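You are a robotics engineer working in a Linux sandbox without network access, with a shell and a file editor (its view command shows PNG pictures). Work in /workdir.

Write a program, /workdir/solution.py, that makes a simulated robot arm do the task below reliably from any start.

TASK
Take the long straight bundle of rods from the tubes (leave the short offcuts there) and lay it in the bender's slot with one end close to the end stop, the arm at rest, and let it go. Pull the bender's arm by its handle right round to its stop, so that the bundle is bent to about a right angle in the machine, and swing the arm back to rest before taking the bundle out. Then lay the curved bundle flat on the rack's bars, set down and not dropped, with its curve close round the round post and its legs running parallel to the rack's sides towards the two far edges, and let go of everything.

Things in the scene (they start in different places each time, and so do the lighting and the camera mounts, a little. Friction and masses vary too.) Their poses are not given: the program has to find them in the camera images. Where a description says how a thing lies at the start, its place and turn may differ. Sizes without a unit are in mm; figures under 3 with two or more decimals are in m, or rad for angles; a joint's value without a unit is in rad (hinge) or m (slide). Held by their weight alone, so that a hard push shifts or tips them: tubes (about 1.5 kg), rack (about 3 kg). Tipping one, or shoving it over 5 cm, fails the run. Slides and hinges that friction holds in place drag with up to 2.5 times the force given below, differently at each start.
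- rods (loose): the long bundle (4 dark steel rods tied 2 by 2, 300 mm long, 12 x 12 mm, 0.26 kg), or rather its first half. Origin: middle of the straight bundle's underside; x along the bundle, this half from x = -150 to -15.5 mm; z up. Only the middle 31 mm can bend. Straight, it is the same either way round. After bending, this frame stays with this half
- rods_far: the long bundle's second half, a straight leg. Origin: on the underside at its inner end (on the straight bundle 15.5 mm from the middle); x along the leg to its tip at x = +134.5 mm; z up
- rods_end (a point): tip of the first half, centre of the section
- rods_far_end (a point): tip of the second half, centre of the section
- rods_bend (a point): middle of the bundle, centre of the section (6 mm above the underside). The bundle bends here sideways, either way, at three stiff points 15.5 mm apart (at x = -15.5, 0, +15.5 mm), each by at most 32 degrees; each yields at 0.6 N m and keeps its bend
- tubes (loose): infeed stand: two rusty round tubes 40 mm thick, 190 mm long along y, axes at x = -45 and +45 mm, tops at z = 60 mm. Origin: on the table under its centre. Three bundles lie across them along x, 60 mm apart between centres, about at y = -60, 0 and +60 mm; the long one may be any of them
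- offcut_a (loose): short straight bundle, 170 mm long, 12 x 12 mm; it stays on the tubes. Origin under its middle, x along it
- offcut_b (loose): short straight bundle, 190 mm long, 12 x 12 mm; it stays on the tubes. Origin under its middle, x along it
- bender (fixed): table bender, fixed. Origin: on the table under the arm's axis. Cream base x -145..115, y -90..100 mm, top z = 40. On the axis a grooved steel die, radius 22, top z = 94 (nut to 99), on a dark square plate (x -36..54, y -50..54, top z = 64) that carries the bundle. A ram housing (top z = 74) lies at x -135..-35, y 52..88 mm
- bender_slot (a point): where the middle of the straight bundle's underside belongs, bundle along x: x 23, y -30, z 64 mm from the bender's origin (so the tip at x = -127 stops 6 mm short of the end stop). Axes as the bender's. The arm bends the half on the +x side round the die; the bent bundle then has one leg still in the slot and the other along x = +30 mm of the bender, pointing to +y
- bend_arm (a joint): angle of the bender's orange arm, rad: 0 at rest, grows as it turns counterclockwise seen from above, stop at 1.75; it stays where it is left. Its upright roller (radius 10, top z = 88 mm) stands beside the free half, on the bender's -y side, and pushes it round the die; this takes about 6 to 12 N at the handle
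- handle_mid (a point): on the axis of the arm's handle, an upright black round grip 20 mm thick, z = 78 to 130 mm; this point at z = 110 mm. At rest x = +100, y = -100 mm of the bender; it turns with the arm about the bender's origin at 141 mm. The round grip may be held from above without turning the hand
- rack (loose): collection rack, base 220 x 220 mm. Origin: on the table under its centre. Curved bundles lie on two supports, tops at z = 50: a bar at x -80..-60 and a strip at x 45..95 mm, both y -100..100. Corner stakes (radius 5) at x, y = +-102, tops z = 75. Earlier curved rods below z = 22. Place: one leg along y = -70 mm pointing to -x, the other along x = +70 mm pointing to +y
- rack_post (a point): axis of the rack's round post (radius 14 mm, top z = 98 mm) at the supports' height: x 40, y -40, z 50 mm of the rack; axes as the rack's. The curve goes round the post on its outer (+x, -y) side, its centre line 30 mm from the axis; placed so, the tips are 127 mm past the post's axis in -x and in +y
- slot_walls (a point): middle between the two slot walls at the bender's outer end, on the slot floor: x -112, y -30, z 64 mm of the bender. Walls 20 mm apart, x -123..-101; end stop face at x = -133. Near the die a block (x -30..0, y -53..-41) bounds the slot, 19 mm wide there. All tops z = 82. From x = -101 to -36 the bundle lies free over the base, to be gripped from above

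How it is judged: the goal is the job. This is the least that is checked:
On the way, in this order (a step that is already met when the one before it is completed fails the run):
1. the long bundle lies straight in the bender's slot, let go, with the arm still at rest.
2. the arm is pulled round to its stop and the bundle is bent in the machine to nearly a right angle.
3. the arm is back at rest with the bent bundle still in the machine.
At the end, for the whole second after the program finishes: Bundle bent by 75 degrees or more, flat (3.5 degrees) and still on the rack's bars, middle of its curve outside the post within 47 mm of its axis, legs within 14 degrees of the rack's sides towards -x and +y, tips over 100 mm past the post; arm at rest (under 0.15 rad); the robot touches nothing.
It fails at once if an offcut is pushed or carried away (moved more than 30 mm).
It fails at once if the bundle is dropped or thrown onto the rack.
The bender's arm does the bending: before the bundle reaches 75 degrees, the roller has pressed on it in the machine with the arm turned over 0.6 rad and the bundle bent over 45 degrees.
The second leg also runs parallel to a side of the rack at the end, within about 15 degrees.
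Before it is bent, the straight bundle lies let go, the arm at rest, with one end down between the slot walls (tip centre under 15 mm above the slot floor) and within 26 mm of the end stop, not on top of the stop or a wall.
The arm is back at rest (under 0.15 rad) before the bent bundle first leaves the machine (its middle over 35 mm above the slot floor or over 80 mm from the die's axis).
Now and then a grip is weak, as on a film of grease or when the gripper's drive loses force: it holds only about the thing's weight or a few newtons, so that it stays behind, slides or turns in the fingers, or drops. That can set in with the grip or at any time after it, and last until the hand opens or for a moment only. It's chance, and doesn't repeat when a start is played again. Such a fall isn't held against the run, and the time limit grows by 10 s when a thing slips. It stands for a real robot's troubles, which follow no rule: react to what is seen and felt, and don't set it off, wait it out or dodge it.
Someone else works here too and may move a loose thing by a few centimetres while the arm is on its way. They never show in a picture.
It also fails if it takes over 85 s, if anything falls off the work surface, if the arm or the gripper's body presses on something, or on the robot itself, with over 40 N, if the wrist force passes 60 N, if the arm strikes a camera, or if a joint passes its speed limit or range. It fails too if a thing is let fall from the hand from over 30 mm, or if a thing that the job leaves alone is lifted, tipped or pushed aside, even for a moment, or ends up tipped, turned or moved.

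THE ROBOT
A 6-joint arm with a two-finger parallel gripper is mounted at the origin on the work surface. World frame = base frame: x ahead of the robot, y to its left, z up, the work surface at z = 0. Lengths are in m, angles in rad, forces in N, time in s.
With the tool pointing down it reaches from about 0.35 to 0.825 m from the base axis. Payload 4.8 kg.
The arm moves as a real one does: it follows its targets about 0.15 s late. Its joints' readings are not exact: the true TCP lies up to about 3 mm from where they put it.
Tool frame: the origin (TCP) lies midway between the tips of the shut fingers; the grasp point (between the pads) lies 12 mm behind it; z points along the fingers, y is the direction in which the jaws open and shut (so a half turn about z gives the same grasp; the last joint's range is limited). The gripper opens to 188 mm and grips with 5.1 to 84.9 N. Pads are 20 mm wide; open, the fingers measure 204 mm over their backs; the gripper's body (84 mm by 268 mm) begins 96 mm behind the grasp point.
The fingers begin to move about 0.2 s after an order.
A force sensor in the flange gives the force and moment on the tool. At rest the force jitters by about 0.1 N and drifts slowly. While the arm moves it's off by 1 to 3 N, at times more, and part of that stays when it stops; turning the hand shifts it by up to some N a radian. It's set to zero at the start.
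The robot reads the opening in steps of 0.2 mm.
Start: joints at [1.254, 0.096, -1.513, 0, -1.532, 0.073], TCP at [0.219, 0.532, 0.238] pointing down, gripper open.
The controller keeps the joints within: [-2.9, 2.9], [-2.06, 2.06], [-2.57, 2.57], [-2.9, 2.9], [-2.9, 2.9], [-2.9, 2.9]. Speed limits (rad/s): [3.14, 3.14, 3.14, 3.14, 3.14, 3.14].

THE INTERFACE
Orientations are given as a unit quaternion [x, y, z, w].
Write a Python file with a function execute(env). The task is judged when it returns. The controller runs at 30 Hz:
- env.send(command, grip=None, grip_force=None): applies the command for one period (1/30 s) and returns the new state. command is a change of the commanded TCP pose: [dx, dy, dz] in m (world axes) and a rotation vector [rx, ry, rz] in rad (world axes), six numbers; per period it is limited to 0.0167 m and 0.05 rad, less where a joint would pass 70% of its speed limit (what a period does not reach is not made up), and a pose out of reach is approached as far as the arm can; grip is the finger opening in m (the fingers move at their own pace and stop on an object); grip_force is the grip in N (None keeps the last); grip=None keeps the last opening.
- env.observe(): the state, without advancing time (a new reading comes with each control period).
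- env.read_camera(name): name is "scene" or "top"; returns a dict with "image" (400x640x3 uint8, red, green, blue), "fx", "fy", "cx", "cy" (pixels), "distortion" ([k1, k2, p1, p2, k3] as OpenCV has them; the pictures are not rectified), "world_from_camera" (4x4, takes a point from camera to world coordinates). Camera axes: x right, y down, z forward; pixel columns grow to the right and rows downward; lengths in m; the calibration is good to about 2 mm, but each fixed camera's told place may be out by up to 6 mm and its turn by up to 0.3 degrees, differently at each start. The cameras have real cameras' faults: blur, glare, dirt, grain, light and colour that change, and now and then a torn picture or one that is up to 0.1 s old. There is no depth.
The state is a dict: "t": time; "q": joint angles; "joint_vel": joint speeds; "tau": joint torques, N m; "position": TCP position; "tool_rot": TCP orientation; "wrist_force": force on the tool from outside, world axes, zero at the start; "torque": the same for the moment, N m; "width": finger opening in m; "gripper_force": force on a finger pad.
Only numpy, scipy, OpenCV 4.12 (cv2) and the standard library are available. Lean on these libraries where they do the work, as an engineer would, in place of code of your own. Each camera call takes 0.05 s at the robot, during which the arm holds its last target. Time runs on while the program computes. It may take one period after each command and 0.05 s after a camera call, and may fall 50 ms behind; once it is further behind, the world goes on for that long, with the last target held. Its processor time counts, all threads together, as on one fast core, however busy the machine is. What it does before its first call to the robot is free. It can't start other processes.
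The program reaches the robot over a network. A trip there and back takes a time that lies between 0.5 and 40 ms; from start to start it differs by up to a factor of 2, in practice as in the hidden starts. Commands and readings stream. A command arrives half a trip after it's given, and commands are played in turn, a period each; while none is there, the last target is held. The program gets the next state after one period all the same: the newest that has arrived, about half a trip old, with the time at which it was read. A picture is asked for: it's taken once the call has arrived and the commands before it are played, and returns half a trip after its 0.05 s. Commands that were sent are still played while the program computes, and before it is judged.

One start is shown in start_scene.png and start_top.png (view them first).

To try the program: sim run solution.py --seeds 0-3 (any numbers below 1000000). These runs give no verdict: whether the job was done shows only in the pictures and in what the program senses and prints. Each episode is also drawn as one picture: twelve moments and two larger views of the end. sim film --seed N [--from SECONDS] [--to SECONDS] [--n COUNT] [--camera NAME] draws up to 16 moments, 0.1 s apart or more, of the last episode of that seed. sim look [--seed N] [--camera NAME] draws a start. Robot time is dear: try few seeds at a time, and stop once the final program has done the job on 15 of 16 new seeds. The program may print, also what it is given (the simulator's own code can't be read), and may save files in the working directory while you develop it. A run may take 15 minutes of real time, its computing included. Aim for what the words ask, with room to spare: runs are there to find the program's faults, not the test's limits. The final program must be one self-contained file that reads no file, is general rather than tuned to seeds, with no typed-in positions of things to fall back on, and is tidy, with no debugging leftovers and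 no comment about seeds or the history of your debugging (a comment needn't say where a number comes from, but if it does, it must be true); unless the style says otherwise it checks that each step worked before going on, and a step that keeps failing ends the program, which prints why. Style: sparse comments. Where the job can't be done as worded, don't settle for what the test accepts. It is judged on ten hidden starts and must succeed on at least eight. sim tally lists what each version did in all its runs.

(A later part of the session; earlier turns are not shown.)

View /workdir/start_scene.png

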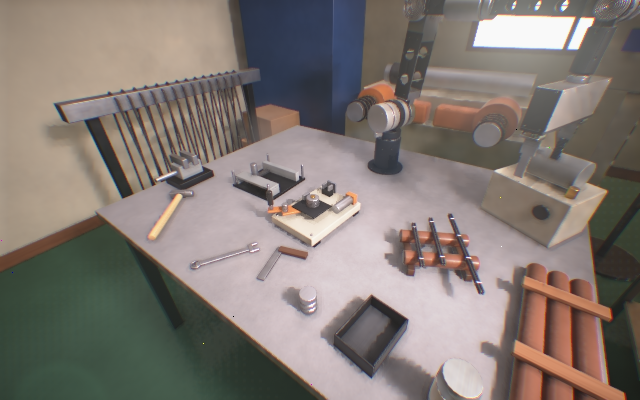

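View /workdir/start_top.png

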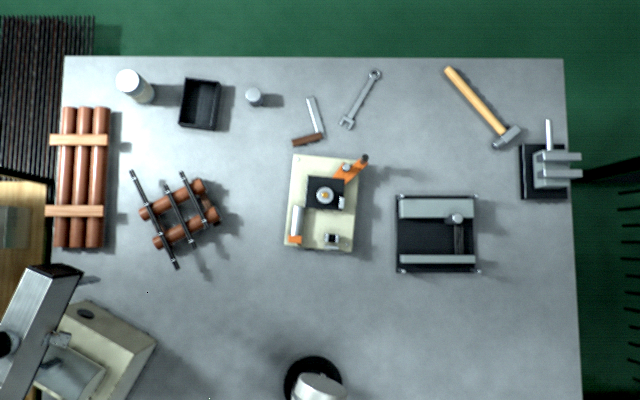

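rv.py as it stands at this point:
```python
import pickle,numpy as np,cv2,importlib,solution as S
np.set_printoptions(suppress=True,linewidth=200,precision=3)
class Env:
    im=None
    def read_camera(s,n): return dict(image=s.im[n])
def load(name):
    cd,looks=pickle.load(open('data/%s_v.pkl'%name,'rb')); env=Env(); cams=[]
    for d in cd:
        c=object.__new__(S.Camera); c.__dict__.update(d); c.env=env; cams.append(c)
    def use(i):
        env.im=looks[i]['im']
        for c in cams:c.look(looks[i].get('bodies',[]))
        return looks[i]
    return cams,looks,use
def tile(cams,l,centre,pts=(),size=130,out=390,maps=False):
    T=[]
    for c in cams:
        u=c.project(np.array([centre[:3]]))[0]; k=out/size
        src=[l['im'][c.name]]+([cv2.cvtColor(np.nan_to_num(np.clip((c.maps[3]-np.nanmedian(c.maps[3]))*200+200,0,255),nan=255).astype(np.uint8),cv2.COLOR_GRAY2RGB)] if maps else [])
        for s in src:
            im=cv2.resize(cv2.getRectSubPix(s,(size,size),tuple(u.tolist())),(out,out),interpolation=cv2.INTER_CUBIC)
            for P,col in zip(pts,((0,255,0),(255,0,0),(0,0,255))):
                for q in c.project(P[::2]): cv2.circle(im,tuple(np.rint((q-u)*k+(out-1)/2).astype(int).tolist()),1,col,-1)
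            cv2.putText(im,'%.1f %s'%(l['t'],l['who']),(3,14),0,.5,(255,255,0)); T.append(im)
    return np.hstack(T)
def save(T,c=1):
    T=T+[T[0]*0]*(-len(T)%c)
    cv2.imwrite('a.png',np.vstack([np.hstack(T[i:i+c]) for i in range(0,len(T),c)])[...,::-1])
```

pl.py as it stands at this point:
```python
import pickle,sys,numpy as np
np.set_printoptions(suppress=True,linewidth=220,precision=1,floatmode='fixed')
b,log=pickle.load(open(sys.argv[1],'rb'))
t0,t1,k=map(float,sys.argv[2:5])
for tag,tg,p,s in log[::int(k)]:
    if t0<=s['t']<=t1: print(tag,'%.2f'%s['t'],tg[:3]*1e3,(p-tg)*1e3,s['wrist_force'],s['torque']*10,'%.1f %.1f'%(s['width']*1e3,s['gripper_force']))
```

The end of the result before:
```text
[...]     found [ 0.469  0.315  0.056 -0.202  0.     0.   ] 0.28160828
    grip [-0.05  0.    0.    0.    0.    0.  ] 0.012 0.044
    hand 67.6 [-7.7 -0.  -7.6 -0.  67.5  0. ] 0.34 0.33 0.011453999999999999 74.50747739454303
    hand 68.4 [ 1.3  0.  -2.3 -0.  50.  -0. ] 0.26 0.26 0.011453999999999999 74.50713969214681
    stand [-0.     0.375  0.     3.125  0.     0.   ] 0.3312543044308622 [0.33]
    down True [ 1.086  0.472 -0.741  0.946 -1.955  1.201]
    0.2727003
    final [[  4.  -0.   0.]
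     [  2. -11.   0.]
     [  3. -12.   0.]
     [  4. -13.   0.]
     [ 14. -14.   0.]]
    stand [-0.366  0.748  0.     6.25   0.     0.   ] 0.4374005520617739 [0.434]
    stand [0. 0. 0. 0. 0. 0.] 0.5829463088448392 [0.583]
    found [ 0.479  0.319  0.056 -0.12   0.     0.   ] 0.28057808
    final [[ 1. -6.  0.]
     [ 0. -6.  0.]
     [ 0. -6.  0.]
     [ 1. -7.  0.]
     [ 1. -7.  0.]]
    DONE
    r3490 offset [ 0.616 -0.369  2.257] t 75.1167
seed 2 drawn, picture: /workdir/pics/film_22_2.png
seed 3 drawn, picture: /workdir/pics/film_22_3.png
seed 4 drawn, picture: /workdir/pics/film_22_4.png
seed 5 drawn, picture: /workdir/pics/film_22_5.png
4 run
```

```bash
cd /workdir; python3 - <<'E'
from rv import *
T=[]
cams,looks,use=load('r7995')
for i in (0,3,4,5):
    l=use(i); p=S.compose(l['hand'],S.pose(-.01,0,.004)) if i else looks[1]['state']['lying']
    T.append(tile(cams,l,p,[S.place(p,S.Bundle().points)],maps=True,out=390))
cams,looks,use=load('r3490')
for i,l in enumerate(looks):
  if l['who']=='find_bundle':
    use(i);j=object.__new__(S.Job);j.__dict__.update(l['state']);j.bundle=S.Bundle(l['bend']);p=j.on_rack()
    T.append(tile(cams,l,j.rack,[S.place(p,j.bundle.points)],maps=True,out=390));break
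save(T)
E
python3 pl.py data/r4592.pkl 44.5 47.2 3;echo; python3 pl.py data/r3490.pkl 56.5 59.4 3
```

View /workdir/a.png

```text
pick/settle 44.59 [485.6  35.5  58.0] [ 0.1 -0.2 -0.1 13.0 -0.2 -0.0] [ -5.1   8.2 -13.2] [1.7 2.0 0.0] 44.0 0.0
pick/settle 44.69 [485.6  35.5  58.0] [ 0.2 -0.2 -0.1 12.9 -0.3 -0.0] [ -5.3   8.5 -13.4] [ 1.6  2.1 -0.1] 44.0 0.0
close/wait 44.79 [485.6  35.5  58.0] [ 0.2 -0.2 -0.1 12.9 -0.3 -0.0] [ -5.3   8.3 -13.6] [ 1.6  2.0 -0.0] 44.0 0.0
close/wait 44.89 [485.6  35.5  58.0] [ 0.1 -0.2 -0.1 12.8 -0.2 -0.0] [ -5.3   8.4 -13.2] [ 1.6  2.0 -0.2] 44.0 0.0
close/wait 44.99 [485.6  35.5  58.0] [ 0.2 -0.2 -0.1 12.8 -0.3  0.0] [ -5.3   8.4 -13.5] [ 1.7  2.0 -0.2] 32.5 0.0
pick/close 45.09 [485.6  35.5  58.0] [-0.1 -0.4 -0.1 13.8  0.3 -0.6] [ -6.5   7.6 -12.2] [-0.4  2.8  4.4] 11.5 74.9
pick/close 45.19 [485.6  35.3  58.0] [ 0.6 -0.5 -0.1  6.9 -1.3  0.1] [ -5.6   7.7 -13.7] [ 1.1  2.5 -0.1] 11.5 74.6
rise/move 45.29 [485.6  35.2  58.5] [ 0.6 -0.3 -0.6  6.9 -1.4  0.1] [ -5.7   7.6 -13.8] [ 0.9  2.3 -0.1] 11.5 74.6
rise/move 45.39 [485.6  35.2  65.3] [ 0.6 -0.4 -7.4  6.9 -1.3  0.1] [ -5.6   7.4 -13.9] [1.0 2.2 0.0] 11.5 74.6
rise/move 45.49 [485.6  35.2  79.1] [  0.6  -0.3 -21.2   6.9  -1.5   0.2] [ -5.2   7.3 -15.8] [ 1.0  1.9 -0.1] 11.5 74.6
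rise/move 45.59 [485.6  35.2  97.5] [ -1.0  -0.8 -32.9   2.3   3.1  -0.9] [ -3.0   9.1 -18.4] [ 1.2 -1.0 -0.5] 11.5 74.6
rise/move 45.69 [485.6  35.2 117.0] [ -1.0  -1.1 -37.4   1.8   3.9  -1.2] [ -4.1   8.1 -16.9] [ 0.2  0.9 -0.3] 11.5 74.6
rise/move 45.79 [485.6  35.2 134.1] [ -1.1  -1.1 -36.5   1.9   4.7  -1.4] [ -5.3   7.0 -16.5] [ 0.5  2.8 -0.1] 11.5 74.6
rise/move 45.89 [485.6  35.2 145.8] [ -2.6  -1.3 -30.1   2.0   8.8  -2.5] [ -5.1   8.2 -15.4] [ 0.5  2.5 -0.1] 11.5 74.6
rise/move 45.99 [485.6  35.2 150.0] [ -2.3  -1.3 -19.8   1.8   7.6  -2.2] [ -5.3   7.6 -14.8] [0.3 2.8 0.0] 11.5 74.6
look_in_hand/settle 46.09 [485.6  35.2 150.0] [ -1.4  -1.1 -11.2   1.1   4.5  -1.4] [ -5.8   8.0 -16.0] [ 0.7  2.9 -0.2] 11.5 74.6
look_in_hand/settle 46.19 [485.6  35.2 150.0] [-1.0 -1.1 -8.6  0.3  3.1 -1.0] [ -5.8   7.5 -16.2] [ 0.5  2.9 -0.2] 11.5 74.6
look_in_hand/settle 46.29 [485.6  35.2 150.0] [-0.8 -1.0 -8.0 -0.3  2.2 -0.7] [ -5.6   7.7 -16.9] [ 0.5  3.2 -0.1] 11.5 74.6
look_in_hand/settle 46.39 [485.6  35.2 150.0] [-0.6 -0.7 -6.5 -0.6  1.5 -0.4] [ -5.7   7.6 -16.4] [ 0.6  3.2 -0.2] 11.5 74.6
look_in_hand/settle 46.49 [485.6  35.2 150.0] [-0.2 -0.3 -4.1 -0.6  0.5 -0.2] [ -5.3   7.7 -16.7] [ 0.5  3.1 -0.0] 11.5 74.6
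look_in_hand/settle 46.59 [485.6  35.2 150.0] [ 0.1 -0.0 -2.0 -0.7 -0.2 -0.0] [ -5.3   7.9 -16.7] [ 0.5  3.0 -0.2] 11.5 74.6
rise/move 47.09 [485.6  35.2 155.5] [ 0.2  0.2 -5.1  6.0 -0.3 -0.0] [ -4.7   7.6 -16.1] [0.4 2.7 0.0] 11.5 75.0
rise/move 47.19 [485.6  35.2 165.2] [ -0.4   0.2 -12.4   6.0   1.5  -0.4] [ -5.5   7.1 -17.4] [0.3 3.3 0.1] 11.5 75.0

pick/move 56.58 [419.9 326.1  84.0] [ 2.5  0.5 23.0 -0.6 -2.6  1.7] [ -1.4  -0.5 -13.3] [-1.6 -0.5 -0.7] 44.0 0.0
pick/settle 56.68 [419.9 326.1  84.0] [ 1.0 -0.5 11.4 -0.8  0.1 -0.4] [ -1.9   0.4 -14.2] [-1.5 -0.4 -0.8] 44.0 0.0
pick/settle 56.78 [419.9 326.1  84.0] [ 0.5 -0.8  7.6 -0.9  0.6 -0.5] [ -1.3   0.5 -13.5] [-1.3 -0.9 -1.0] 44.0 0.0
pick/settle 56.88 [419.9 326.1  84.0] [ 0.5 -0.8  6.7 -0.9  0.3  0.0] [ -1.4   0.4 -13.0] [-1.4 -0.8 -0.9] 44.0 0.0
pick/settle 56.98 [419.9 326.1  84.0] [ 0.5 -0.7  5.2 -1.5  0.2  0.2] [ -0.7   0.5 -12.7] [-1.1 -1.0 -1.1] 44.0 0.0
pick/settle 57.08 [419.9 326.1  84.0] [ 0.5 -0.8  3.2 -1.9  0.2  0.1] [ -1.6   0.9 -13.6] [-0.8 -0.6 -0.9] 44.0 0.0
pick/settle 57.18 [419.9 326.1  84.0] [ 0.5 -0.8  1.4 -2.0  0.3 -0.0] [ -1.8   0.9 -13.7] [-1.4 -0.6 -0.9] 44.0 0.0
pick/descend 57.28 [419.9 326.1  82.0] [ 0.5 -0.8  2.2 -2.1  0.3 -0.1] [ -1.8   0.7 -13.7] [-1.2 -0.7 -0.9] 44.0 0.0
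pick/descend 57.38 [419.9 326.1  76.0] [ 0.6 -0.4  6.9 -1.7 -0.1  0.5] [ -2.0   0.4 -12.9] [-1.3 -0.6 -0.6] 44.0 0.0
pick/descend 57.48 [419.9 326.1  70.0] [ 0.4 -0.1  8.5 -1.1 -0.1  0.4] [ -1.3   0.8 -12.8] [-0.9 -0.7 -1.0] 44.0 0.0
pick/descend 57.58 [419.9 326.1  64.0] [ 0.2  0.0  8.9 -0.6  0.1  0.2] [ -2.0   0.5 -13.6] [-1.0 -0.7 -0.9] 44.0 0.0
pick/descend 57.68 [419.9 326.1  58.0] [ 0.1  0.1  9.0 -0.4  0.2  0.1] [ -1.7   0.6 -13.5] [-1.3 -0.5 -0.6] 44.0 0.0
pick/descend 57.78 [419.9 326.1  52.0] [ 0.0  0.1  9.0 -0.2  0.2  0.1] [ -1.3   0.2 -13.1] [-1.5 -0.9 -0.9] 44.0 0.0
pick/descend 57.88 [419.9 326.1  46.0] [ 0.0  0.2  9.0 -0.2  0.2  0.1] [ -1.4   0.2 -13.2] [-1.3 -0.6 -0.9] 44.0 0.0
pick/descend 57.98 [419.9 326.1  44.0] [ 0.1  0.2  5.0 -0.2  0.2  0.1] [ -1.6   0.5 -14.2] [-1.4 -1.1 -0.8] 44.0 0.0
pick/descend 58.08 [419.9 326.1  44.0] [-0.2 -0.0  0.8 -0.3  0.8 -0.6] [ -2.3  -0.1 -14.2] [-1.8 -0.3 -0.5] 44.0 0.0
pick/settle 58.18 [419.9 326.1  44.0] [-0.0  0.1 -0.4 -0.2  0.5 -0.3] [ -1.5   0.6 -13.7] [-1.3 -1.0 -0.9] 44.0 0.0
close/wait 58.28 [419.9 326.1  44.0] [ 0.0  0.2 -0.7 -0.2  0.3 -0.1] [ -1.7   0.4 -13.4] [-1.4 -0.8 -1.1] 44.0 0.0
close/wait 58.38 [419.9 326.1  44.0] [ 0.1  0.2 -0.7 -0.2  0.3 -0.0] [ -1.4   0.5 -13.7] [-1.3 -1.0 -1.0] 44.0 0.0
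close/wait 58.48 [419.9 326.1  44.0] [ 0.1  0.2 -0.7 -0.2  0.2  0.0] [ -1.4   0.8 -13.6] [-1.4 -0.9 -1.0] 32.5 0.0
pick/close 58.58 [420.0 326.4  44.0] [-0.4  0.2 -0.7  9.7  0.5 -0.1] [ -2.3   1.3 -11.9] [0.2 0.9 9.6] 11.5 74.0
pick/close 58.68 [419.9 326.1  44.0] [-0.9 -0.2 -0.7  4.3  2.0 -1.8] [ -1.6  -1.0 -12.7] [-2.7 -1.6 -0.5] 11.5 73.8
rise/move 58.78 [419.9 326.0  44.4] [-1.0  0.2 -1.1 -3.5  2.0 -1.7] [ -1.8  -0.4 -12.9] [-1.6 -0.9 -1.7] 12.0 15.9
rise/move 58.88 [419.9 326.0  50.6] [-1.0  0.1 -7.3 -1.8  1.9 -1.8] [ -1.6  -0.4 -13.0] [-1.9 -1.2 -0.7] 12.0 10.8
rise/move 58.98 [419.9 326.0  63.2] [ -1.0   0.1 -19.9  -1.9   1.8  -1.5] [ -0.4   0.5 -15.1] [-0.9 -2.3 -0.8] 12.0 10.7
rise/move 59.08 [419.9 326.0  80.6] [ -3.6  -2.2 -31.8  -1.6   6.4  -7.1] [ -2.0   0.5 -16.5] [-1.1 -0.6 -0.7] 12.0 10.7
rise/move 59.18 [419.9 326.0 100.3] [ -3.5  -2.2 -37.6  -0.9   6.3  -7.1] [ -1.5   0.4 -15.1] [-1.6 -1.1 -1.0] 8.5 0.0
find_bundle/open 59.28 [419.9 326.0 106.9] [ -2.2  -1.0 -26.0  -0.2   4.0  -4.1] [ -1.1   0.4 -14.6] [-1.7 -0.8 -0.9] 1.0 0.0
find_bundle/open 59.38 [419.9 326.0 106.9] [ -0.2   0.9 -12.3   0.4  -0.5   1.4] [ -1.7   0.7 -12.6] [-1.8 -1.0 -0.7] 0.5 0.0
```

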